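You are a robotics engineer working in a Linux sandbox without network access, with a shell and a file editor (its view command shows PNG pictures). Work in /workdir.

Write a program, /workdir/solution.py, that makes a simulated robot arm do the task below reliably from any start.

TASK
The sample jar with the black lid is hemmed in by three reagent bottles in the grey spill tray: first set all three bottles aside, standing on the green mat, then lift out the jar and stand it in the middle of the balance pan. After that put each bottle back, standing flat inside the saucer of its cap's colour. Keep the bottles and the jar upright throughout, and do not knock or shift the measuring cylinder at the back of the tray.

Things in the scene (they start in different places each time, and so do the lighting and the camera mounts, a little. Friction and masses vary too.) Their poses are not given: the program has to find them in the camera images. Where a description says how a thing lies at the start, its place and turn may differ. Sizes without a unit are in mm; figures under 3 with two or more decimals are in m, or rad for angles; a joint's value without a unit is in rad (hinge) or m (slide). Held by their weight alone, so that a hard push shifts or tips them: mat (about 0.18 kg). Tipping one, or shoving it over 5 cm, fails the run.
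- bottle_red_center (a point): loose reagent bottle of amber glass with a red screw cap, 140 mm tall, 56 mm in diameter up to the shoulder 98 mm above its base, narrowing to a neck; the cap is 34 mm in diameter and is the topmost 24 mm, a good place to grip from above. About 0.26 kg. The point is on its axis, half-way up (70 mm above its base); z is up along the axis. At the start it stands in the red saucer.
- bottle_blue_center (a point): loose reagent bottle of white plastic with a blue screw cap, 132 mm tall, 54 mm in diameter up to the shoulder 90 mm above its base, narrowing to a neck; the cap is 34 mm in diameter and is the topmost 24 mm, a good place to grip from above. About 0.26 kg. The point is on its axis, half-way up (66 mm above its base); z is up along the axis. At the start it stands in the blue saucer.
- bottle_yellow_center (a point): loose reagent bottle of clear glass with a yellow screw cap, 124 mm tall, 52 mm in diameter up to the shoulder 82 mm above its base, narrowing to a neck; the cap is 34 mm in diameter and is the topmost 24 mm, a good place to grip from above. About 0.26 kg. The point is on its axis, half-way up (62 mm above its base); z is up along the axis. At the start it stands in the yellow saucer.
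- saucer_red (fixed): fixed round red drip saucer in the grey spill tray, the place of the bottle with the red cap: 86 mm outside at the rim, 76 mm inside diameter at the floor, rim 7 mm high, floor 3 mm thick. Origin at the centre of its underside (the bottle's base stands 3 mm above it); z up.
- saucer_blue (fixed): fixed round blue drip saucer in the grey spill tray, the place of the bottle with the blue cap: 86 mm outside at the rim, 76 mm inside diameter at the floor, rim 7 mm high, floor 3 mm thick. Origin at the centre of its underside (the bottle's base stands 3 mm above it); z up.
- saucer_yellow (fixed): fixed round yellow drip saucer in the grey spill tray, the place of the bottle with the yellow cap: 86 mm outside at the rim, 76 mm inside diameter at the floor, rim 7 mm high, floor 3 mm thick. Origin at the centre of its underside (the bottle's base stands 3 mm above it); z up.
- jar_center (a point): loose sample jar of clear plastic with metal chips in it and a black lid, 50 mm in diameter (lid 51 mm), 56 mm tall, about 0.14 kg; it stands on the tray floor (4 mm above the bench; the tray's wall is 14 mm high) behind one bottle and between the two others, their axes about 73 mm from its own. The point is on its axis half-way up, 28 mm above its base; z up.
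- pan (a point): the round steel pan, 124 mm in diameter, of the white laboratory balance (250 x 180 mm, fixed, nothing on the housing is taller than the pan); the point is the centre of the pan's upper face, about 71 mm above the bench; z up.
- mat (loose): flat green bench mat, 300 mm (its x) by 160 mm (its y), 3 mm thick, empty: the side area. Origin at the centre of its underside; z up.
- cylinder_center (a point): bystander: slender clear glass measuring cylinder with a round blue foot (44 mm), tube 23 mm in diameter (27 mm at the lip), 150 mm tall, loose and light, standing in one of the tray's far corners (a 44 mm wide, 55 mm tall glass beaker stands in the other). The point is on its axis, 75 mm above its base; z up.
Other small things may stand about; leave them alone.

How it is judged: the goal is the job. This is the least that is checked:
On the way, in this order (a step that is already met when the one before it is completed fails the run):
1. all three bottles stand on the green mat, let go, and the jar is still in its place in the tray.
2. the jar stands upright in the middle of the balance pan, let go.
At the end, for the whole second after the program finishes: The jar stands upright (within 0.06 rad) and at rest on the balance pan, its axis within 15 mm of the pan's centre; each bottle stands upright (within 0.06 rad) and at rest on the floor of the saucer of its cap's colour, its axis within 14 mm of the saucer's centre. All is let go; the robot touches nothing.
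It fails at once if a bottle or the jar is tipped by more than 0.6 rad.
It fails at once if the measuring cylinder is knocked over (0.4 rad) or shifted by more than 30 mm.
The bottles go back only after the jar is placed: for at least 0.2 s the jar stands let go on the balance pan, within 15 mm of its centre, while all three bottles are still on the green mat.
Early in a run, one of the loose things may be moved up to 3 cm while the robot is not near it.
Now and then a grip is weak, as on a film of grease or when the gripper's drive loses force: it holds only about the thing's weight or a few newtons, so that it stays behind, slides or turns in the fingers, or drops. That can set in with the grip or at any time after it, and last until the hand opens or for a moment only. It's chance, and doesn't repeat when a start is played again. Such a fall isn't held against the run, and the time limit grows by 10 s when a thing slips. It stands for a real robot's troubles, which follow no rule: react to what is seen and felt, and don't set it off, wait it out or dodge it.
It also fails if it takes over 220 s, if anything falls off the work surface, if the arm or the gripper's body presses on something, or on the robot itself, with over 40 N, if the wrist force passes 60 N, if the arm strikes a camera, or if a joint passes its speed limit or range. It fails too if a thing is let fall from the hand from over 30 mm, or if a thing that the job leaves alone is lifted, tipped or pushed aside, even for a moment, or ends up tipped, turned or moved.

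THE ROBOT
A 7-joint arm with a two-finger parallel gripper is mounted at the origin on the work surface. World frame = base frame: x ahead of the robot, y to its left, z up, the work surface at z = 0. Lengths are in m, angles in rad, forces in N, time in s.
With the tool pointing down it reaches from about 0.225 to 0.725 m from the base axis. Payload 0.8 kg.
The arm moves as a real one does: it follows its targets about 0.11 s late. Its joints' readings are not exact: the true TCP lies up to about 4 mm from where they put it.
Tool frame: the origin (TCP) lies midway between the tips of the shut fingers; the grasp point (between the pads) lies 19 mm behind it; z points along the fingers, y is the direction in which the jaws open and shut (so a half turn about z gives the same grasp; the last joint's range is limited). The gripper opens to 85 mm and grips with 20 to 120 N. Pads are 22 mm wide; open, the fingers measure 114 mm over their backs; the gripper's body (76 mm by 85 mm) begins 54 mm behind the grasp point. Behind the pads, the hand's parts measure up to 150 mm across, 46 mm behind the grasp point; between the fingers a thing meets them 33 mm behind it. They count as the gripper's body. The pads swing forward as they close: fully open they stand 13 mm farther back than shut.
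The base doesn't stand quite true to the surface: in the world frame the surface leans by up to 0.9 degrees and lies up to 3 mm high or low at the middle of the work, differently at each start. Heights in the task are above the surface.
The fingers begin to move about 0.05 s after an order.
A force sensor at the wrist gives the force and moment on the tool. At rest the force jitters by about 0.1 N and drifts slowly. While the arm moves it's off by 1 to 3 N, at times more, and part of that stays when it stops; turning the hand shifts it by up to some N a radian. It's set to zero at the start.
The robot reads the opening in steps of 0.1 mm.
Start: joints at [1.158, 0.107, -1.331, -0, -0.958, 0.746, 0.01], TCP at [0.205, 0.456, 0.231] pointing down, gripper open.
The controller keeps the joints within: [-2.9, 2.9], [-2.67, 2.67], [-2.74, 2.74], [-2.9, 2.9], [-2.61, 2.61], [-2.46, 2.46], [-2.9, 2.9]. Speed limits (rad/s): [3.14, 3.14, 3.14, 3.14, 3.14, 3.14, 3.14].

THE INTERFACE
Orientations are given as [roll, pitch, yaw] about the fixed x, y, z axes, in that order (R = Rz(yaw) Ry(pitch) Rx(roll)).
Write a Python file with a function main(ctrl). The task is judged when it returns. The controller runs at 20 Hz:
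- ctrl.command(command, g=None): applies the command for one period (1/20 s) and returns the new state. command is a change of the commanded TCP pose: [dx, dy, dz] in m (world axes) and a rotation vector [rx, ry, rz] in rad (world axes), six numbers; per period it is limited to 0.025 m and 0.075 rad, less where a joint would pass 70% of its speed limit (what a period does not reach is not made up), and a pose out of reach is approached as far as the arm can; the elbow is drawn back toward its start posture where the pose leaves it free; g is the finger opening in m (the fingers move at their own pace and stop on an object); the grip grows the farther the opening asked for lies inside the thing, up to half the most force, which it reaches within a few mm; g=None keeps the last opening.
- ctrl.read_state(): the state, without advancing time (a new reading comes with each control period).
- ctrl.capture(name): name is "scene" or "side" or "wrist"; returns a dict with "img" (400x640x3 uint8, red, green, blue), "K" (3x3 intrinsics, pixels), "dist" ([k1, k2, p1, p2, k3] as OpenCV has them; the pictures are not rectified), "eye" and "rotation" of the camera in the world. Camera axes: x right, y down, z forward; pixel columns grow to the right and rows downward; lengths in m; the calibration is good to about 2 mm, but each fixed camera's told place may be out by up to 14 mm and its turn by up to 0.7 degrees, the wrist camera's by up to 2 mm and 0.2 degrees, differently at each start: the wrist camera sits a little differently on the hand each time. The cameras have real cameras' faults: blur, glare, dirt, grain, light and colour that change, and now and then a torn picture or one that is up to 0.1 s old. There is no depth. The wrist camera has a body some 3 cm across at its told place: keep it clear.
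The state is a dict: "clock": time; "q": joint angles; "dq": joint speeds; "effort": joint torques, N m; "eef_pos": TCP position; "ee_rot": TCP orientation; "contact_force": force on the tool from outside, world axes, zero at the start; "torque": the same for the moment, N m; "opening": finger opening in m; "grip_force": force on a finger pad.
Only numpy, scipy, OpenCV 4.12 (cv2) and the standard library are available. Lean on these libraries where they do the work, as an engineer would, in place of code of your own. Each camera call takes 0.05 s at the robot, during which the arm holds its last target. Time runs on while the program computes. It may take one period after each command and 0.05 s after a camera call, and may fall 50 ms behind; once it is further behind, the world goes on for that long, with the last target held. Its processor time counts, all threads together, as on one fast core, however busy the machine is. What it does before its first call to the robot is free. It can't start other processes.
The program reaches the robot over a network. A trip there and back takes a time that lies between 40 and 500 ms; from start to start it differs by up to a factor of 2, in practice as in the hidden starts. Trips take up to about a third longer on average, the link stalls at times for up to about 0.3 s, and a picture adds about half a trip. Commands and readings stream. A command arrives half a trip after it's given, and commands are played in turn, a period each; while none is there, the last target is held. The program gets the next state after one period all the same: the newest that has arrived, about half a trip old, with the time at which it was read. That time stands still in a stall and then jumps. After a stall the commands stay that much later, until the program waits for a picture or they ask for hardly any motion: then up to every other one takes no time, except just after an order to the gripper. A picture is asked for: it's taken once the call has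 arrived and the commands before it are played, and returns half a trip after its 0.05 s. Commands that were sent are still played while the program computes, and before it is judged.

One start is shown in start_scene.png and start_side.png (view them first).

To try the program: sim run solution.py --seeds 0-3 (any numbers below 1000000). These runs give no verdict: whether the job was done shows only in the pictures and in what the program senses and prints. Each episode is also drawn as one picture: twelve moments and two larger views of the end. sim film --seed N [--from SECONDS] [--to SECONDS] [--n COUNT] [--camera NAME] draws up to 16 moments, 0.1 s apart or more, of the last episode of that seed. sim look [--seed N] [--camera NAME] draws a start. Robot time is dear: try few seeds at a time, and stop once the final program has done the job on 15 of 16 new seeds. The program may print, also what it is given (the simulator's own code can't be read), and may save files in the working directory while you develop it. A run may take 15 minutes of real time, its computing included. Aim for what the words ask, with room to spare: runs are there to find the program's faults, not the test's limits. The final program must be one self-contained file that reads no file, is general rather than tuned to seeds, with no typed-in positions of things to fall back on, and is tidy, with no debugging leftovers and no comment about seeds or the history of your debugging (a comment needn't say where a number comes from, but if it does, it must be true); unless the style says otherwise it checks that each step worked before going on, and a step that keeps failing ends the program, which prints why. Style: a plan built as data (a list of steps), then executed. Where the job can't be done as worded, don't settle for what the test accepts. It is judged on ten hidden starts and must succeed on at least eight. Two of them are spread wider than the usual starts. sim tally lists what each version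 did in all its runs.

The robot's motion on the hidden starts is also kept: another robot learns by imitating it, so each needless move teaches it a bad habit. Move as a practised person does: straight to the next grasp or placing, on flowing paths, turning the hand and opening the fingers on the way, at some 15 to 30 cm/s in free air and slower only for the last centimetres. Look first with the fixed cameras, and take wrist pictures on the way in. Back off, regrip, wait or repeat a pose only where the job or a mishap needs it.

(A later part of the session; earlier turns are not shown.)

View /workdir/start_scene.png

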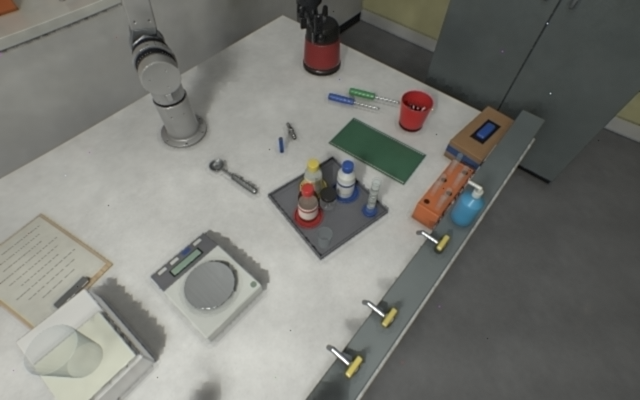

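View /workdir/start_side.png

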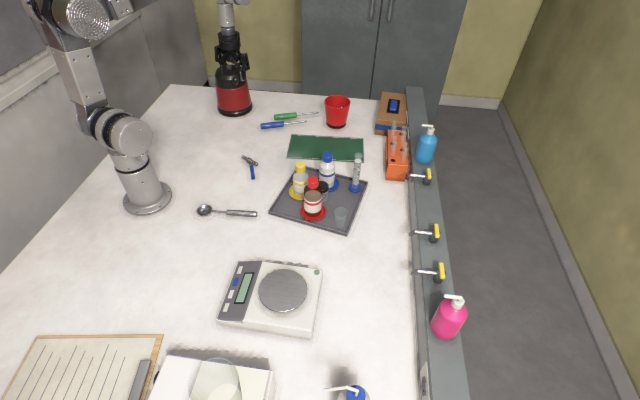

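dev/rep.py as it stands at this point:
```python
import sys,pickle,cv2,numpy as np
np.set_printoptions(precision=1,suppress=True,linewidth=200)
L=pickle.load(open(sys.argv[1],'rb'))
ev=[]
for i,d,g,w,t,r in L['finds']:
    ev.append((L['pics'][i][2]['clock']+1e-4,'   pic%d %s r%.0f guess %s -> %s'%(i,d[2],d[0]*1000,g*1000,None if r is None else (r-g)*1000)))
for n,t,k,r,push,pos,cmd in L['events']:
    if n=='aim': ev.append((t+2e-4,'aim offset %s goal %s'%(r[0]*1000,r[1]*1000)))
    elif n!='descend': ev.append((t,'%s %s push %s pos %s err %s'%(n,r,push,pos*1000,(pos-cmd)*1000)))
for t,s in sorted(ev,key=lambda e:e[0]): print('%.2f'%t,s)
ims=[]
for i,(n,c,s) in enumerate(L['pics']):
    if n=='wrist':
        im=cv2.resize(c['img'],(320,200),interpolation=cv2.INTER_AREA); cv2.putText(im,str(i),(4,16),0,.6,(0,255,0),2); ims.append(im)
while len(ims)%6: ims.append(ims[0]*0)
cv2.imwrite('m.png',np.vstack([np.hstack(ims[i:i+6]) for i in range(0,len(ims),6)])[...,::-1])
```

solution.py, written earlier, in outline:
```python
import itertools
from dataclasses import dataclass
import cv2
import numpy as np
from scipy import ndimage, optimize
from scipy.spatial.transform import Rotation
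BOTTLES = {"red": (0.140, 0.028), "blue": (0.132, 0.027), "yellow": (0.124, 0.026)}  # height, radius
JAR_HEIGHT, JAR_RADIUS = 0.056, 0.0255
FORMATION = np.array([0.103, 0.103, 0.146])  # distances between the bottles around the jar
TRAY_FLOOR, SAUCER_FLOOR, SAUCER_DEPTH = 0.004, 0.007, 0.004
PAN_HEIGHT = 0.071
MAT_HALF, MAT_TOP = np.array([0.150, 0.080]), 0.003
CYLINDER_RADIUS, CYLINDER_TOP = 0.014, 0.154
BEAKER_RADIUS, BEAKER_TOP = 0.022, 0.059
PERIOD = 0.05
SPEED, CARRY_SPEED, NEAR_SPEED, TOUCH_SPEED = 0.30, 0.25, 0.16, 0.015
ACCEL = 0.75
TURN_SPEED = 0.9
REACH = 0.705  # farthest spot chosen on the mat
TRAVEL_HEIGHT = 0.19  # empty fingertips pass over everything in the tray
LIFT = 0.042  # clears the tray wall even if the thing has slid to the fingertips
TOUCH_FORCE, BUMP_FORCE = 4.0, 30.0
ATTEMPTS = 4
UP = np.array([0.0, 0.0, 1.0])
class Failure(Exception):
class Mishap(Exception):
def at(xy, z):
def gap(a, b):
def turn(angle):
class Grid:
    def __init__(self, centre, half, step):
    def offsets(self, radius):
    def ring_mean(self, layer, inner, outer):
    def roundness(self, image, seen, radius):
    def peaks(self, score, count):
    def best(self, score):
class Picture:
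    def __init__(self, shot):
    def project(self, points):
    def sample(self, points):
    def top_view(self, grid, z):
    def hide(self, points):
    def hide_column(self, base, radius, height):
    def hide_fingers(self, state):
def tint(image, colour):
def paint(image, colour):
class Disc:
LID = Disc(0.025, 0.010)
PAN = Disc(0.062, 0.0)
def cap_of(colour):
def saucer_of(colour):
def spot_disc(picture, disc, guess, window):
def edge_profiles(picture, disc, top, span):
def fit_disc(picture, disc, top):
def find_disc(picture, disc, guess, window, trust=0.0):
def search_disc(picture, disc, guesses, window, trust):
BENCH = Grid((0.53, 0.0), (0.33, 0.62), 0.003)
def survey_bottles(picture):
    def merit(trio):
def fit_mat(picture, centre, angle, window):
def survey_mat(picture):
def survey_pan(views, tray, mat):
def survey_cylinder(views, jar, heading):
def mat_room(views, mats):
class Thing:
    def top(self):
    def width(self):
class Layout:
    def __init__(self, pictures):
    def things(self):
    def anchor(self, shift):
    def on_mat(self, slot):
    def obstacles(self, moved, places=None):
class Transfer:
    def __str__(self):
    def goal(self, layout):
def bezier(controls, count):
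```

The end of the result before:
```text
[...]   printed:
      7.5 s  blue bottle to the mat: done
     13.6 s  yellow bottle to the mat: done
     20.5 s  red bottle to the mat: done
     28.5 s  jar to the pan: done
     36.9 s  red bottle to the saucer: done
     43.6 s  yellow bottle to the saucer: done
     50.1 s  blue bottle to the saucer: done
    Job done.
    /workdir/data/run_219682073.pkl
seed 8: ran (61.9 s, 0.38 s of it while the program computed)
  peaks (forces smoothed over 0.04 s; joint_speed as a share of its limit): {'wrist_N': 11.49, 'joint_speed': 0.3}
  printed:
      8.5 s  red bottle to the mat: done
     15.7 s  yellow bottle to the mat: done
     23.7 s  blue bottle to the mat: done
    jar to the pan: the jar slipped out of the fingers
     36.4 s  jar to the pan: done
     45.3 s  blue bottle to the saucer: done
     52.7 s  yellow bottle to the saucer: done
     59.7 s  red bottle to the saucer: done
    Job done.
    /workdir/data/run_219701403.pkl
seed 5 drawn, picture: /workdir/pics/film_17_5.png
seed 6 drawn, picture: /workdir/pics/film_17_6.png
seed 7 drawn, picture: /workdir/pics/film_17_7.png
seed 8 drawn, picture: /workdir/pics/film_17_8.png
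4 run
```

```bash
cd /workdir; cat > dev/steps.py <<'E'
import sys,pickle,numpy as np
np.set_printoptions(precision=1,suppress=True,linewidth=200)
L=pickle.load(open(sys.argv[1],'rb'))
for c,g,s,p in L['steps']:
    if float(sys.argv[2])<=s['clock']<=float(sys.argv[3]): print('%.2f'%s['clock'],p*1000,s['eef_pos']*1000,s['contact_force'],(s['torque']*100),g,'%.1f'%(s['opening']*1000),'%.1f'%s['grip_force'])
E
python3 dev/rep.py data/run_219701403.pkl | awk '$1>23 && $1<37'; python3 dev/steps.py data/run_219701403.pkl 26.5 31.5;  python3 dev/rep.py data/run_219682073.pkl >/dev/null; cp m.png m2.png; python3 dev/rep.py data/run_219701403.pkl >/dev/null
```

View /workdir/m.png

View /workdir/m2.png

```text
23.18 touch_down True push [-0.1 -0.2  7.8] pos [444.2 359.4 106.1] err [-0.3  0.6  4.7]
23.69 in_place None push [0.  0.6 2.8] pos [444.7 359.6 104.4] err [ 0.3  0.8 -1.7]
23.69    pic10 blue r16 guess [442.3 359.3 132.7] -> [0.8 1.1 0. ]
25.93 look None push [0. 0. 0.] pos [583.3  62.3 150.1] err [0.  0.5 0. ]
25.93    pic11 None r25 guess [583.2  61.3  58.6] -> [-0.4  0.6 -0.4]
25.93    pic11 red r43 guess [572.1 133.1   9.6] -> [-0.3  0.1  0. ]
25.93    pic11 blue r43 guess [590.1 -15.4   9.6] -> [3.1 4.  0. ]
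25.93    pic11 yellow r43 guess [510.6  47.6   9.6] -> [1.  2.5 0. ]
27.53 grip None push [ 2.1 -0.3  0.1] pos [584.5  61.6  25.6] err [ 1.6 -0.3  0.4]
30.43 look None push [0. 0. 0.] pos [584.   59.8 149.4] err [ 0.1 -0.  -0.3]
30.43    pic13 None r25 guess [583.7  59.9  58.2] -> [-1.6  2.6 -2. ]
30.43    pic13 red r43 guess [571.8 133.2   9.6] -> [-0.  0.  0.]
30.43    pic13 blue r43 guess [593.2 -11.4   9.6] -> [ 0. -0.  0.]
30.43    pic13 yellow r43 guess [511.6  50.1   9.6] -> [-0. -0.  0.]
31.90 grip None push [-1.2 -0.4 10.3] pos [582.5  62.1  23. ] err [ 0.4 -0.3 -0.2]
34.49 look None push [0. 0. 0.] pos [ 565.7 -324.3  135.2] err [-0.2  0.1  0.3]
34.49    pic14 None r25 guess [ 565.8 -323.6  168.4] -> [-0.7  1.3  2.1]
34.49    pic14 None r62 guess [ 566.1 -324.4   69.6] -> None
34.49 aim offset [ -0.7   1.3 -20.9] goal [ 566.1 -324.4   69.6]
35.84 touch_down True push [-0.1 -0.   4.8] pos [ 567.1 -326.2   91.1] err [ 0.3 -0.4  4.8]
36.39 in_place None push [ 0.5 -0.5  0.9] pos [ 566.8 -326.1   88.8] err [-0.  -0.3 -2.3]
36.39    pic15 None r25 guess [ 566.1 -324.4  126.2] -> [ 1.4 -1.1  0. ]
26.52 [582.8  61.9  75.9] [585.2  62.3 140.4] [-2.3  6.6  1.7] [ 1.4 -2.3 -6.8] None 80.0 0.0
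26.58 [582.8  61.9  68.1] [583.8  62.  130.3] [-2.8  6.1 -0.8] [-1.3  0.5 -7.3] None 80.0 0.0
26.63 [582.8  61.9  60.3] [582.1  61.9 120.6] [-2.8  5.7 -0.7] [-0.5  2.7 -6.2] None 80.0 0.0
26.67 [582.8  61.9  52.5] [581.4  61.9 114.5] [-2.9  7.1 -0.4] [ 0.4  3.5 -6.5] None 80.0 0.0
26.72 [582.8  61.9  44.7] [581.4  61.9 106.5] [-2.8  6.2  0.4] [ 0.4  2.2 -6.6] None 80.0 0.0
26.77 [582.8  61.9  36.9] [582.2  61.9  98.1] [-2.9  6.   1. ] [-0.1  0.9 -5.4] None 80.0 0.0
26.82 [582.8  61.9  30.2] [582.6  61.9  92.1] [-2.3  6.8  0.3] [-1.  -0.1 -5. ] None 80.0 0.0
26.88 [582.8  61.9  26.3] [582.8  62.1  83.3] [-3.   6.7  0.5] [-0.2  0.6 -6.8] None 80.0 0.0
26.93 [582.8  61.9  25.2] [582.7  62.   74.1] [-3.7  6.1  0.2] [-0.9  0.1 -5.7] None 80.0 0.0
26.98 [582.8  61.9  25.2] [582.6  61.9  66.3] [-3.5  6.3  0.6] [-1.1  0.8 -6.6] 0.038000000000000006 80.0 0.0
27.03 [582.8  61.9  25.2] [582.7  62.   58.6] [-2.7  5.7  0.1] [ 0.3 -0.1 -5.1] 0.038000000000000006 80.0 0.0
27.07 [582.8  61.9  25.2] [582.8  62.   52.2] [-2.4  4.5  0.2] [ 0.   0.8 -6.6] 0.038000000000000006 80.0 0.0
27.12 [582.8  61.9  25.2] [582.8  62.   44.5] [-1.7  5.8  0.6] [ 0.3  1.  -6.5] 0.038000000000000006 80.0 0.0
27.17 [582.8  61.9  25.2] [582.8  61.9  38.1] [-2.1  5.7 -0.2] [-0.8 -0.1 -6.3] 0.038000000000000006 80.0 0.0
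27.22 [582.8  61.9  25.2] [582.1  61.9  30.9] [-2.4  5.2 -1.1] [-1.6  0.1 -6.4] 0.038000000000000006 80.0 0.0
27.27 [582.8  61.9  25.2] [580.8  61.8  25.6] [-2.8  6.  -1. ] [ 0.4  2.9 -6.8] 0.038000000000000006 80.0 0.0
27.32 [582.8  61.9  25.2] [580.3  61.7  23.1] [-3.   6.  -1.3] [-0.2  5.  -6.5] 0.038000000000000006 74.3 0.0
27.38 [582.8  61.9  25.2] [581.7  61.8  23.7] [-2.5  5.4 -0.8] [-0.6  2.1 -7.7] 0.038000000000000006 67.5 0.0
27.43 [582.8  61.9  25.2] [583.6  62.   25. ] [-2.5  6.1  0.5] [ 0.7 -5.3 -6.1] 0.038000000000000006 59.0 0.0
27.48 [582.8  61.9  25.2] [583.6  62.   24.8] [-2.3  6.1  0.6] [-0.2 -4.1 -7.5] 0.038000000000000006 52.8 0.0
27.53 [582.8  61.9  25.2] [584.5  61.6  25.6] [-1.2  5.5 -0.3] [ -4.4 -15.1  -5.1] 0.038000000000000006 49.5 62.0
27.58 [582.8  61.9  25.7] [583.8  61.8  24.8] [-2.5  4.4 17.6] [-7.   2.6 -6.2] None 49.5 63.8
27.63 [582.8  61.9  27.6] [583.7  61.9  24.9] [-2.3  5.6  1. ] [-0.8 -7.7 -5.4] None 49.5 62.3
27.68 [582.8  61.9  32.2] [583.7  61.9  24.9] [-2.5  5.8  2.2] [ 5.3 -2.4 -5.6] None 49.5 62.3
27.73 [582.8  61.9  39.8] [583.8  61.9  24.9] [-2.4  5.6  1.8] [ 3.7 -5.2 -6.7] None 49.5 62.2
27.77 [582.8  61.9  50. ] [583.5  61.9  24.7] [-2.6  5.7  0.8] [-1.5 -7.1 -6.3] None 50.3 25.7
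27.83 [582.8  61.5  61.7] [583.1  61.8  24.3] [-2.1  5.9 -0.1] [ 2.2 -6.7 -6.8] None 50.9 3.3
27.86 [582.7  59.5  73.8] [582.8  61.8  24.3] [-2.9  5.7  0.1] [-0.3 -2.3 -6.4] None 50.9 2.5
27.90 [582.5  54.8  86. ] [582.6  61.7  24.3] [-2.6  5.5 -0.3] [-1.3 -0.2 -4.8] None 50.9 2.3
27.98 [582.2  47.   98.1] [582.3  61.7  24.3] [-2.2  5.6 -0.4] [-1.6 -6.5 -5.1] None 50.9 2.2
28.02 [581.7  36.5 109.9] [580.7  61.5  25.2] [-2.8  5.7 -1.2] [-4.6 -3.4 -5.8] None 50.9 2.1
28.07 [581.2  24.5 120.1] [579.2  61.3  27.8] [-3.8  5.1 -1.5] [-5.3  2.2 -5.9] None 50.9 2.1
28.13 [580.7  12.1 127.6] [578.9  61.2  37.3] [-4.1  5.5 -1.9] [-3.   2.7 -6.9] None 50.9 1.9
28.15 [580.1  -0.4 132.2] [579.3  61.2  40.7] [-4.3  5.2 -1.7] [-2.7  2.2 -6.7] None 50.9 1.8
28.21 [579.6 -12.9 134.2] [581.4  61.4  55.2] [-2.6  6.  -0. ] [ 9.   0.9 -6.3] None 50.9 0.7
28.27 [579.1 -25.3 134.6] [583.7  59.9  73.7] [-2.5  6.4 -0.7] [ 9.3 -2.7 -7.2] None 43.2 0.0
28.32 [578.6 -35.3 135. ] [584.1  55.6  86.8] [-1.6  6.1  0.1] [10.4 -0.4 -6. ] None 38.3 0.0
28.38 [578.3 -42.8 135.2] [583.5  48.   99. ] [-3.   6.9 -0.4] [ 8.8  0.2 -7. ] None 38.1 0.0
28.42 [578.1 -47.8 135.4] [583.   39.3 108.4] [-2.4  7.5 -1.1] [ 6.1  2.1 -6.9] None 37.9 0.0
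28.45 [578.  -50.2 135.5] [582.7  31.3 115.5] [-3.1  6.9  0.1] [ 2.6  1.7 -7.5] None 37.9 0.0
28.53 [578.  -50.2 135.5] [582.9  10.3 130.2] [-1.3  5.4 -0.3] [-0.4  0.8 -6.3] 0.08 37.9 0.0
28.57 [578.  -50.2 135.5] [582.8  -0.2 134.6] [-1.6  5.5  0.4] [-0.8 -0.1 -5.8] 0.08 37.9 0.0
28.62 [578.  -50.2 135.5] [582.3 -10.7 137. ] [-1.3  5.1  0.6] [-0.3  0.1 -6.4] 0.08 37.9 0.0
28.67 [578.  -50.2 135.5] [581.  -23.2 137.5] [-2.8  5.4 -0.8] [-3.3  1.4 -7.5] 0.08 37.9 0.0
29.18 [578.  -49.9 136.3] [577.9 -50.3 135.8] [-2.7  5.9 -0.1] [ 0.   1.7 -6.6] 0.08 79.9 0.0
29.21 [578.1 -48.3 139.3] [577.8 -50.2 135.6] [-2.9  5.9 -0.2] [ 1.2  0.9 -5.3] 0.08 80.0 0.0
29.28 [578.3 -44.4 145.3] [577.8 -50.3 135.4] [-2.8  5.5 -0.2] [-0.9  1.  -7.4] 0.08 80.0 0.0
29.33 [578.6 -37.5 153.7] [577.8 -50.3 135.3] [-2.8  5.5 -0.3] [ 0.3  2.2 -6.1] 0.08 80.0 0.0
29.38 [579.2 -27.6 162.8] [577.8 -50.2 135.3] [-2.9  5.6 -0.2] [ 0.1  2.4 -6.3] 0.08 80.0 0.0
29.40 [579.8 -15.5 171.8] [577.8 -50.2 135.4] [-2.8  5.3 -0.3] [-0.7 -0.6 -5.9] 0.08 80.0 0.0
29.48 [580.5  -2.1 180.2] [576.8 -49.1 136.1] [-3.   4.6 -1.2] [-5.4  2.1 -4.9] 0.08 80.0 0.0
29.53 [581.2  11.7 186.2] [576.2 -46.3 139.1] [-2.9  4.7 -2.8] [-8.3  0.7 -7. ] 0.08 80.0 0.0
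29.57 [581.9  25.1 188.6] [575.9 -42.  144.6] [-3.3  4.8 -1.9] [-10.    5.1  -5.8] 0.08 80.0 0.0
29.62 [582.5  37.2 186.7] [577.1 -35.5 152.7] [-3.6  3.8 -1.5] [-10.2   2.5  -5.8] 0.08 80.0 0.0
29.68 [583.   47.1 181.3] [580.1 -22.9 165.7] [-2.9  4.2 -0.4] [-7.2 -1.  -6.5] 0.08 80.0 0.0
29.73 [583.4  54.  174. ] [582.   -9.9 175.9] [-2.9  5.3  1. ] [-1.4 -0.9 -6.8] 0.08 80.0 0.0
29.77 [583.6  57.9 166. ] [583.4   3.8 183.8] [-3.2  6.7  1.3] [ 7.4  0.7 -6.6] 0.08 80.0 0.0
29.81 [583.7  59.5 158.7] [584.   11.8 187.2] [-3.2  7.   1. ] [10.8 -1.8 -6.1] 0.08 80.0 0.0
29.88 [583.7  59.9 153.3] [584.3  26.5 190.2] [-3.3  3.3  1.5] [-8.7  2.1 -7.4] 0.08 80.0 0.0
29.92 [583.7  59.9 150.7] [584.5  34.4 189.8] [-3.3  5.6  1.4] [-3.1 -2.5 -6.9] 0.08 80.0 0.0
29.98 [583.7  59.9 150. ] [584.9  49.7 185. ] [-4.   6.3  1.6] [12.3  3.5 -7.3] 0.08 80.0 0.0
30.02 [583.7  59.9 150. ] [585.9  55.9 179.6] [-2.8  6.5  2.2] [14.4 -1.1 -4.4] None 80.0 0.0
30.07 [583.7  59.9 150. ] [585.5  59.4 170.8] [-2.5  7.1  0.6] [ 5.9 -2.1 -6. ] None 80.0 0.0
30.13 [583.7  59.9 150. ] [583.4  60.5 159.6] [-1.6  6.2 -1.2] [ 2.3  0.  -6.5] None 80.0 0.0
30.55 [583.4  60.5 148.6] [584.1  59.8 149.7] [-2.4  5.6  0.1] [ 0.9  0.6 -6.2] None 80.0 0.0
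30.60 [582.5  61.8 144.7] [584.4  59.8 150.1] [-2.5  5.7  0.4] [-0.4 -1.1 -6.5] None 80.0 0.0
30.64 [582.1  62.4 137.9] [584.   59.8 149.6] [-2.6  5.4 -0. ] [ 0.   1.8 -7.2] None 80.0 0.0
30.68 [582.1  62.4 130. ] [583.6  59.7 149.1] [-2.7  5.6 -0.6] [-1.7  1.8 -6.4] None 80.0 0.0
30.75 [582.1  62.4 122.1] [584.   59.8 149.3] [-2.4  5.6 -0.3] [ 0.5  0.8 -6.2] None 80.0 0.0
30.79 [582.1  62.4 114.2] [584.6  59.7 149.4] [-2.5  5.4  0.5] [-0.5 -0.7 -7.7] None 80.0 0.0
30.83 [582.1  62.4 106.2] [584.6  59.8 148.1] [-2.9  5.6  0.5] [-2.4 -0.3 -6.2] None 80.0 0.0
30.89 [582.1  62.4  98.3] [584.1  61.  143.1] [-2.8  5.4  0.7] [-0.2  0.4 -5. ] None 80.0 0.0
30.95 [582.1  62.4  90.4] [583.2  61.9 134.9] [-3.4  6.8  1.1] [ 1.6  2.5 -5.7] None 80.0 0.0
30.99 [582.1  62.4  82.5] [582.7  61.9 127.8] [-2.8  5.9 -0. ] [ 0.9 -0.7 -7.2] None 80.0 0.0
31.04 [582.1  62.4  74.6] [581.8  61.7 118.7] [-2.1  6.1 -0.1] [-1.9  2.8 -6.7] None 80.0 0.0
31.07 [582.1  62.4  66.7] [581.5  61.6 114.3] [-2.7  5.6  0.1] [-1.   1.3 -6.4] None 80.0 0.0
31.13 [582.1  62.4  58.8] [581.2  61.8 103.3] [-2.7  5.7 -0.6] [ 1.4  0.  -6.9] None 80.0 0.0
31.18 [582.1  62.4  50.9] [581.2  61.9  97.2] [-2.3  5.8 -0.6] [ 0.8  1.5 -7.2] None 80.0 0.0
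31.23 [582.1  62.4  43. ] [581.9  62.   89. ] [-3.3  5.9  0.8] [-1.4  0.4 -6.2] None 80.0 0.0
31.30 [582.1  62.4  35.1] [582.5  62.1  79.1] [-2.5  4.8  0.2] [ 0.4 -1.8 -6. ] None 80.0 0.0
31.35 [582.1  62.4  28.3] [582.2  62.1  71. ] [-2.7  4.9 -0.4] [-0.5  1.8 -6.2] None 80.0 0.0
31.38 [582.1  62.4  24.3] [582.   62.1  66.9] [-2.1  6.  -0.2] [-0.3  1.5 -7. ] None 80.0 0.0
31.45 [582.1  62.4  23.3] [581.8  62.1  54.7] [-2.7  4.8 -1.1] [-0.5  1.5 -6.1] None 80.0 0.0
31.50 [582.1  62.4  23.3] [581.9  62.1  46.9] [-1.7  5.9 -1.1] [ 0.9  1.8 -6.3] 0.038000000000000006 80.0 0.0
```

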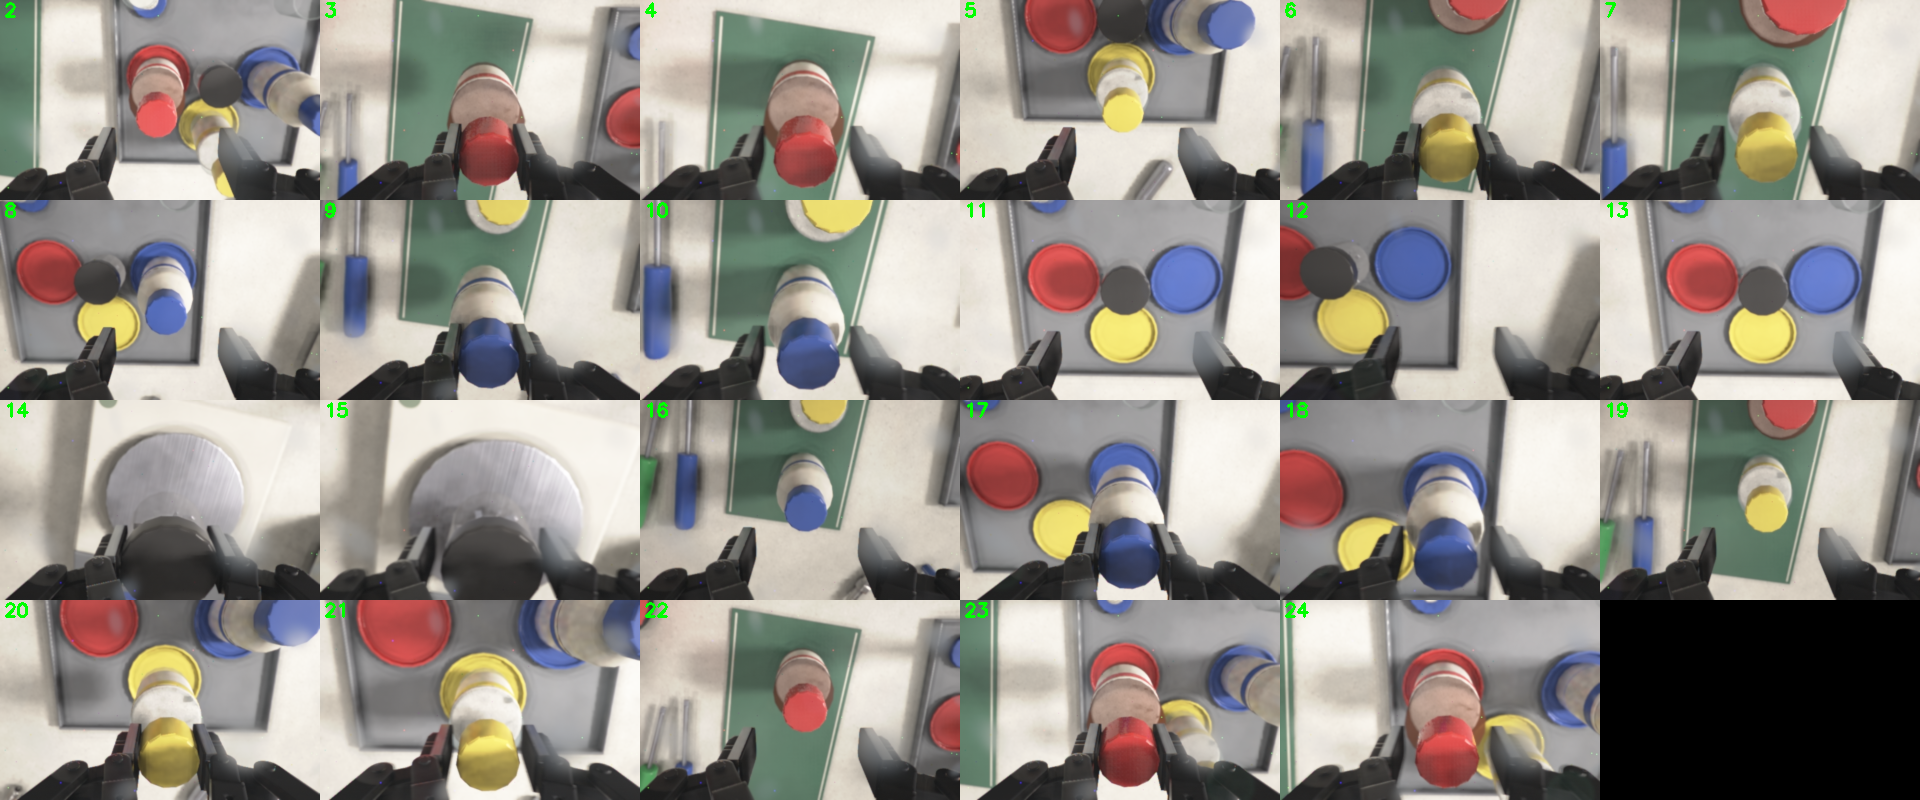

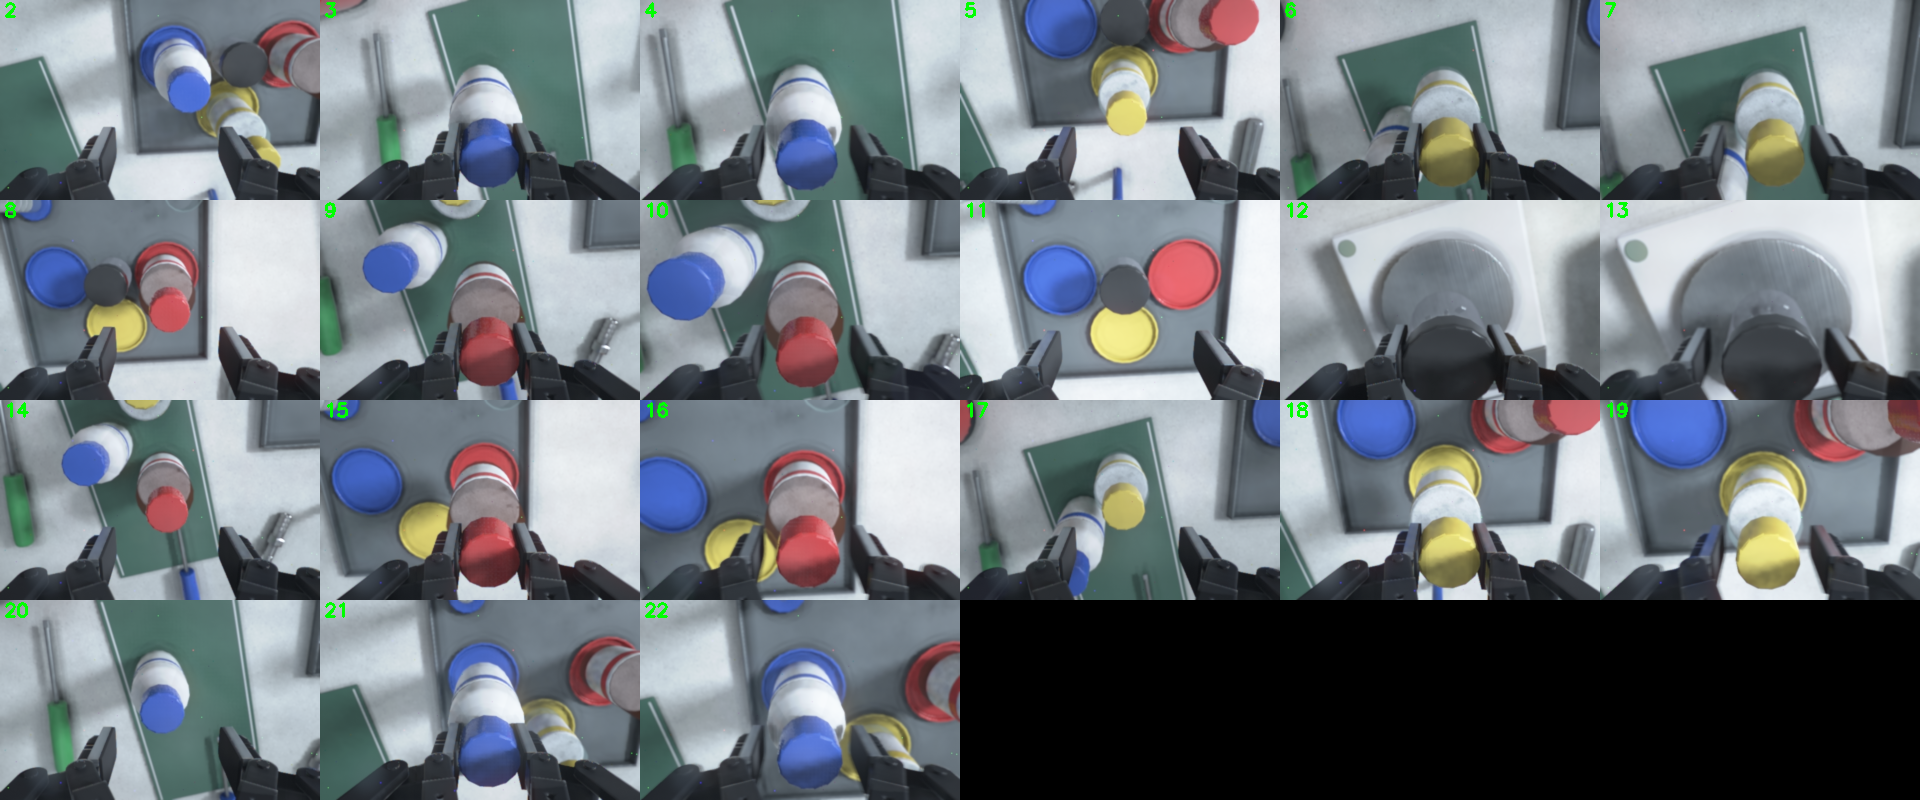

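```bash
cd /workdir; cat > dev/t_pan.py <<'E'
import sys,glob,pickle,time; sys.path.insert(0,'.')
from solution import *
np.set_printoptions(precision=1,suppress=True,linewidth=200)
ims=[]
for f in sorted(glob.glob('data/run_*')):
    L=pickle.load(open(f,'rb'))
    for i,d,g,w,t,r in L['finds']:
        if r is None: print('   none',f[-9:],i,d,w)
    for i,d,g,w,t,r in [x for x in L['finds'] if x[1][0]>.06][:1]:
      for k in (i,i+1):
        n,c,s=L['pics'][k]; p=Picture(c); p.hide_fingers(s)
        p.hide_column(s['eef_pos']-.023*UP,.0285,.056)
        sc,xy=spot_disc(p,PAN,g,.045); fit=fit_disc(p,PAN,at(xy,g[2]))
        print(f[-9:],k,round(sc,2),(xy-g[:2])*1000,None if fit is None else ((fit[0]-g)*1000,(fit[1]-g)*1000))
        im=c['img'].copy(); im[p.clear==0]//=2
        a=np.linspace(0,6.28,60); cen=at(xy,g[2]) if fit is None else fit[1]
        for q in p.project(cen+.062*np.c_[np.cos(a),np.sin(a),0*a]): cv2.circle(im,tuple(q.round().astype(int).tolist()),1,(0,255,0),-1)
        ims.append(im[:330,90:570])
ims=ims[-20:]
while len(ims)%4: ims.append(ims[0]*0)
cv2.imwrite('m.png',np.vstack([np.hstack(ims[i:i+4]) for i in range(0,len(ims),4)])[...,::-1])
E
python3 dev/t_pan.py
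```

View /workdir/m.png

```text
   none 13232.pkl 2 (0.0162, 0.024, 'red') 0.035
13232.pkl 12 0.32 [10.5  0. ] (array([5.4, 1.3, 0. ]), array([ 3.3,  1.7, -6.5]))
13232.pkl 13 0.27 [7.5 4.5] (array([3.4, 1.5, 0. ]), array([ 2.2,  1.7, -2.6]))
   none 82073.pkl 2 (0.0162, 0.024, 'yellow') 0.035
82073.pkl 12 0.38 [-6.   4.5] (array([-5.5, -0.5,  0. ]), array([-8.8, -0.2, -8.5]))
82073.pkl 13 0.31 [-6.   4.5] (array([-9.,  4.,  0.]), array([-7.8,  3.8,  2.3]))
   none 88755.pkl 2 (0.0162, 0.024, 'yellow') 0.035
88755.pkl 12 0.3 [9. 0.] (array([3.9, 0.3, 0. ]), array([4. , 0.3, 0.4]))
88755.pkl 13 0.23 [9.  1.5] (array([4.4, 0.4, 0. ]), array([ 3.9,  0.4, -1. ]))
   none 89435.pkl 2 (0.0162, 0.024, 'blue') 0.035
   none 89435.pkl 5 (0.025, 0.01, None) 0.035
   none 89435.pkl 12 (0.062, 0.0, None) 0.045
89435.pkl 12 0.38 [0. 9.] None
89435.pkl 13 0.29 [-4.5  6. ] (array([-9.3,  6.3,  0. ]), array([-12.9,   6.5,  -6.5]))
   none 01403.pkl 2 (0.0162, 0.024, 'yellow') 0.035
   none 01403.pkl 14 (0.062, 0.0, None) 0.045
01403.pkl 14 0.28 [0.  4.5] None
01403.pkl 15 0.23 [1.5 0. ] (array([-3.7, -4.9,  0. ]), array([-2.3, -4.5,  2.8]))
```

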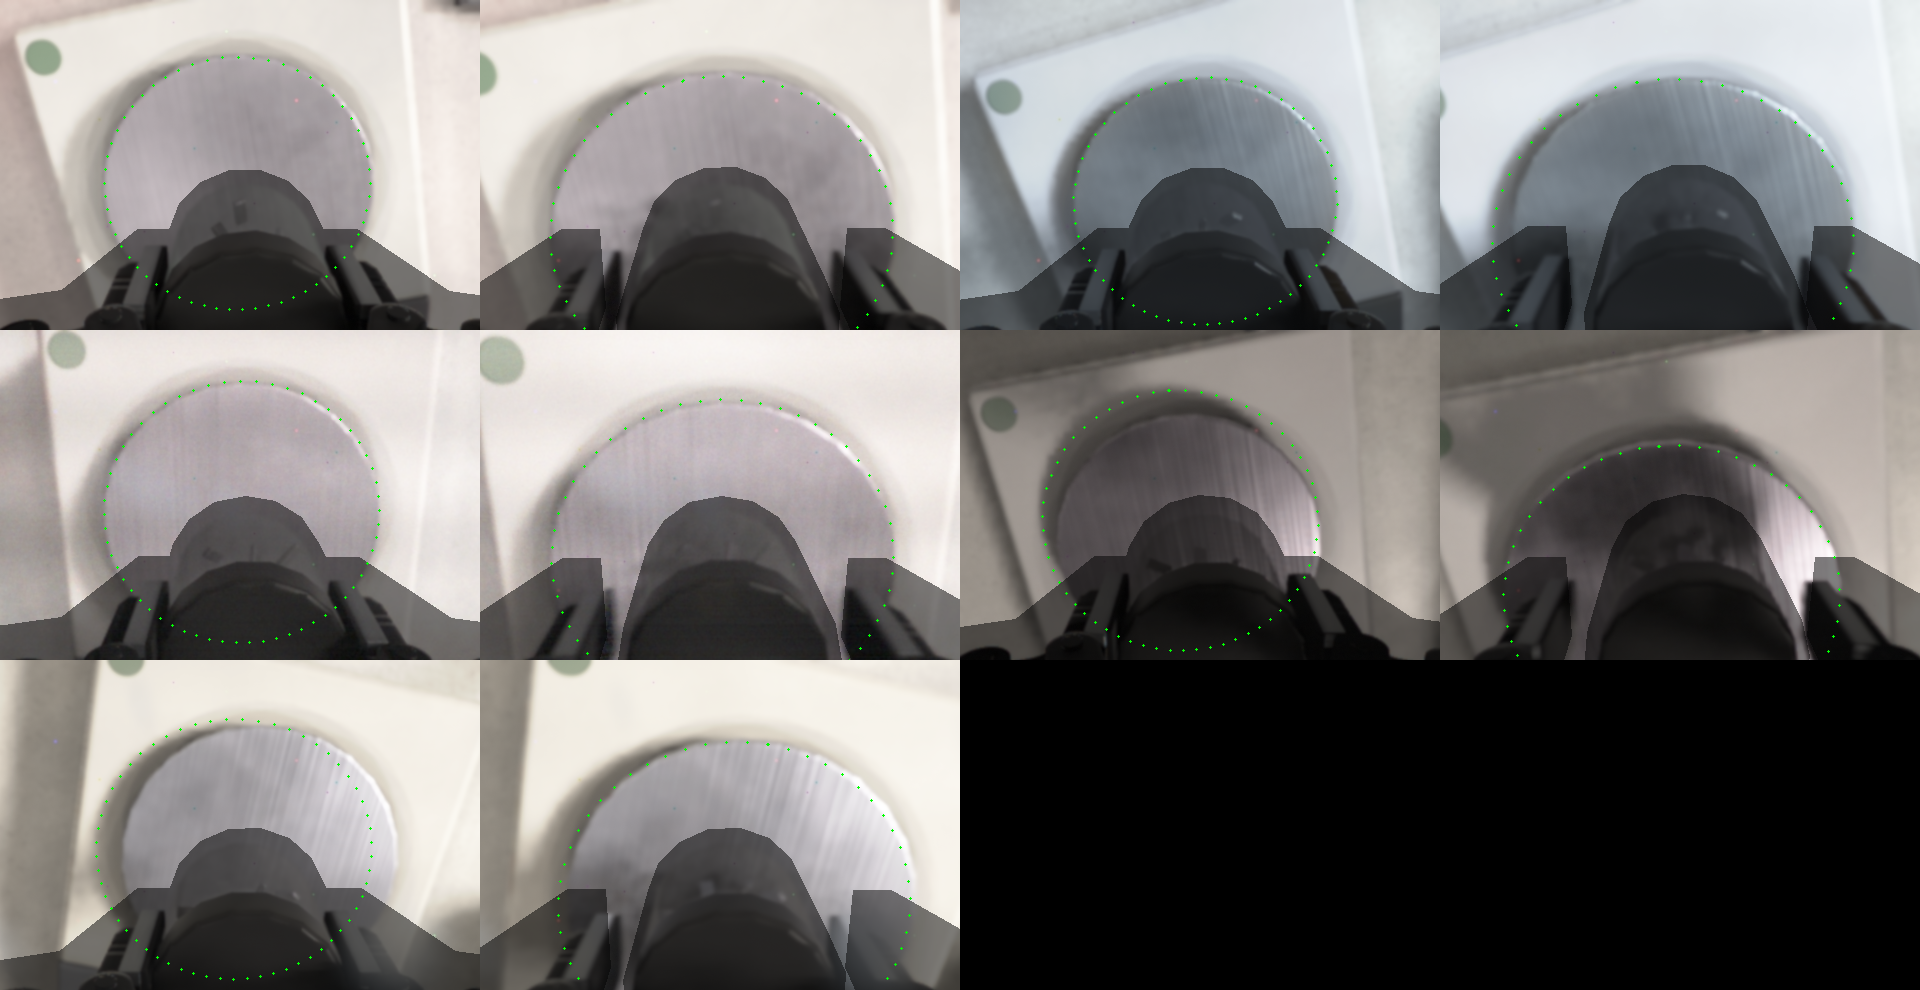

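```bash
cd /workdir; cat > dev/t_pan2.py <<'E'
import sys,glob,pickle,time; sys.path.insert(0,'.')
from solution import *
np.set_printoptions(precision=1,suppress=True,linewidth=200)
def rnd(self,image,seen,radius,kc,floor,blur,cb):
    log=np.log(image+.05); grey=log.mean(-1,keepdims=True)
    ch=np.dstack([cv2.GaussianBlur(grey,(0,0),blur),kc*cv2.GaussianBlur(log-grey,(0,0),cb)])
    gx,gy=cv2.Sobel(ch,-1,0,1)/8,cv2.Sobel(ch,-1,1,0)/8
    xx,yy,xy=(gx*gx).sum(-1),(gy*gy).sum(-1),(gx*gy).sum(-1)
    w=seen/(np.sqrt(xx+yy)+floor)**2
    x, y = np.moveaxis(self.offsets(radius + 3 * self.step), -1, 0)
    distance = np.hypot(x, y) + 1e-9
    band = np.exp(-0.5 * ((distance - radius) / (0.8 * self.step)) ** 2)
    band /= band.sum() * distance ** 2
    return cv2.filter2D((xx-yy)*w,-1,band*(x*x-y*y))+cv2.filter2D(2*xy*w,-1,band*2*x*y), ch
cases=[]
for f in sorted(glob.glob('data/run_*')):
    L=pickle.load(open(f,'rb'))
    for i,d,g,w,t,r in [x for x in L['finds'] if x[1][0]>.06][:1]:
      for k in (i,i+1):
        n,c,s=L['pics'][k]; p=Picture(c); p.hide_fingers(s)
        p.hide_column(s['eef_pos']-.023*UP,.0285,.056); cases.append((p,g))
for step,kc,floor,blur,cb in [(.0008,0,.015,.6,1),(.0008,3,.015,.6,1),(.0008,6,.04,.6,1.2),(.001,4,.04,.6,1),(.001,8,.08,.6,1)]:
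    print(step,kc,floor); ims=[]
    for p,g in cases:
        G=Grid(g[:2],.11,step); t=time.time(); sc,ch=rnd(G,*p.top_view(G,g[2]),.0617,kc,floor,blur,cb); t=time.time()-t
        s,xy=G.best(sc); s2=(sc*(np.linalg.norm(G.xy-xy,axis=-1)>.005)).max()
        print('  ',(xy-g[:2])*1000,'%.2f %.2f'%(s,s2),end=';'); ims.append(np.clip(128+ch[...,1:]*100,0,255).astype(np.uint8))
    print(round(t,3))
cv2.imwrite('m.png',np.vstack([np.hstack(ims[0:10:2]),np.hstack(ims[1:10:2])])[...,::-1])
E
python3 dev/t_pan2.py
```

View /workdir/m.png

```text
0.0008 0 0.015
   [ 9.6 -0.8] 0.25 0.23;   [8.8 2.4] 0.20 0.19;   [-7.2  3.2] 0.32 0.26;   [-7.2  4. ] 0.27 0.23;   [2.4 0.8] 0.25 0.23;   [10.4  0.8] 0.19 0.18;   [2.4 9.6] 0.31 0.30;   [-4.   6.4] 0.24 0.22;   [ 0.  -7.2] 0.29 0.23;   [ 0.  -7.2] 0.20 0.19;0.02
0.0008 3 0.015
   [4.8 0. ] 0.32 0.27;   [3.2 1.6] 0.24 0.22;   [-7.2  3.2] 0.32 0.27;   [-7.2  4. ] 0.27 0.25;   [4. 0.] 0.28 0.22;   [2.4 0.8] 0.21 0.20;   [-1.6 10.4] 0.31 0.30;   [-4.   6.4] 0.24 0.23;   [ 0.  -7.2] 0.38 0.27;   [-0.8 -7.2] 0.28 0.21;0.017
0.0008 6 0.04
   [4.8 0.8] 0.23 0.15;   [4.  0.8] 0.17 0.12;   [-7.2  3.2] 0.18 0.15;   [-7.2  4. ] 0.17 0.15;   [4. 0.] 0.17 0.11;   [3.2 0.8] 0.14 0.10;   [-10.4   7.2] 0.20 0.18;   [-12.    6.4] 0.16 0.14;   [ 0.  -7.2] 0.30 0.18;   [-0.8 -7.2] 0.22 0.13;0.02
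0.001 4 0.04
   [4. 1.] 0.21 0.16;   [4. 2.] 0.15 0.13;   [-7.  4.] 0.20 0.17;   [-7.  5.] 0.18 0.16;   [4. 0.] 0.16 0.13;   [3. 0.] 0.12 0.11;   [-1. 11.] 0.20 0.20;   [-12.   7.] 0.16 0.15;   [ 0. -7.] 0.27 0.18;   [-1. -7.] 0.19 0.13;0.013
0.001 8 0.08
   [5. 1.] 0.17 0.10;   [4. 1.] 0.13 0.08;   [-6.  5.] 0.12 0.11;   [-7.  5.] 0.11 0.10;   [4. 0.] 0.12 0.07;   [3. 1.] 0.10 0.07;   [-10.   7.] 0.15 0.12;   [-11.   7.] 0.12 0.10;   [ 0. -7.] 0.24 0.15;   [-1. -7.] 0.18 0.10;0.012
```

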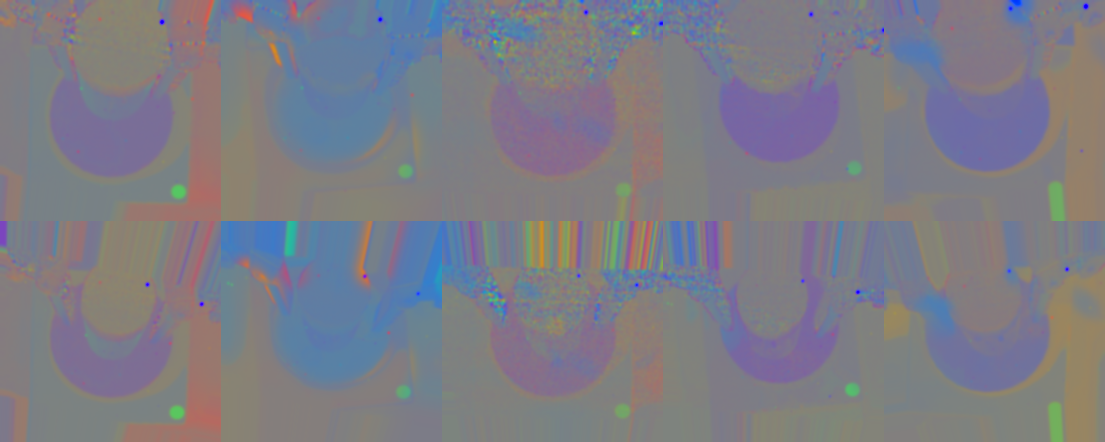

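```bash
cd /workdir; cat > dev/t_band.py <<'E'
import sys,glob,pickle,time; sys.path.insert(0,'.')
from solution import *
rows={k:[] for k in BOTTLES}
for f in sorted(glob.glob('data/run_*')):
    L=pickle.load(open(f,'rb')); 
    for i,d,g,w,t,r in L['finds']:
        if d[2] and d[1]>0 and w==0.025 and r is not None:
            H,R=BOTTLES[d[2]]; p=Picture(L['pics'][i][1]); v=p.eye-r; a=np.arctan2(v[1],v[0])+np.linspace(-1.2,1.2,150); h=np.arange(0,.11,.00025)[::-1]
            P=np.zeros((len(h),len(a),3)); P[...,0]=r[0]+R*np.cos(a); P[...,1]=r[1]+R*np.sin(a); P[...,2]=(r[2]-H+h)[:,None]
            im,_=p.sample(P); prof=tint(im[:,50:100],d[2]).mean(1); m=(h>.04)&(h<.085)
            k=np.argmax(prof*m); sel=m&(prof>prof[k]*.6); print(d[2],'%.1f'%(h[sel].mean()*1000),'%.1f'%(sel.sum()*.25),'%.2f'%prof[k],end=' | ')
            rows[d[2]].append(np.clip(im*200,0,255).astype(np.uint8))
    print()
cv2.imwrite('m.png',np.vstack([np.hstack(v) for v in rows.values()])[...,::-1])
E
python3 dev/t_band.py
```

View /workdir/m.png

```text
blue 57.9 7.0 0.17 | red 56.4 7.5 0.23 | yellow 57.9 10.0 0.30 | yellow 53.1 10.0 0.21 | red 54.6 10.0 0.39 | blue 56.7 8.8 0.26 | 
blue 50.5 8.8 0.32 | yellow 52.6 10.0 0.27 | red 52.5 9.8 0.38 | red 51.1 9.0 0.31 | yellow 53.0 9.2 0.23 | blue 51.8 9.8 0.29 | 
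blue 57.5 7.8 0.19 | yellow 54.8 11.2 0.26 | red 56.0 7.8 0.31 | red 54.5 8.8 0.36 | yellow 53.9 10.0 0.24 | blue 56.0 8.2 0.27 | 
red 52.6 9.5 0.34 | blue 54.4 8.0 0.21 | yellow 53.0 9.2 0.26 | yellow 52.1 9.5 0.23 | blue 52.9 9.0 0.28 | red 49.2 10.8 0.37 | 
red 53.9 10.0 0.32 | yellow 54.5 10.2 0.26 | blue 54.9 8.0 0.23 | blue 55.9 8.5 0.26 | yellow 54.7 10.2 0.25 | red 52.8 11.2 0.34 |
```

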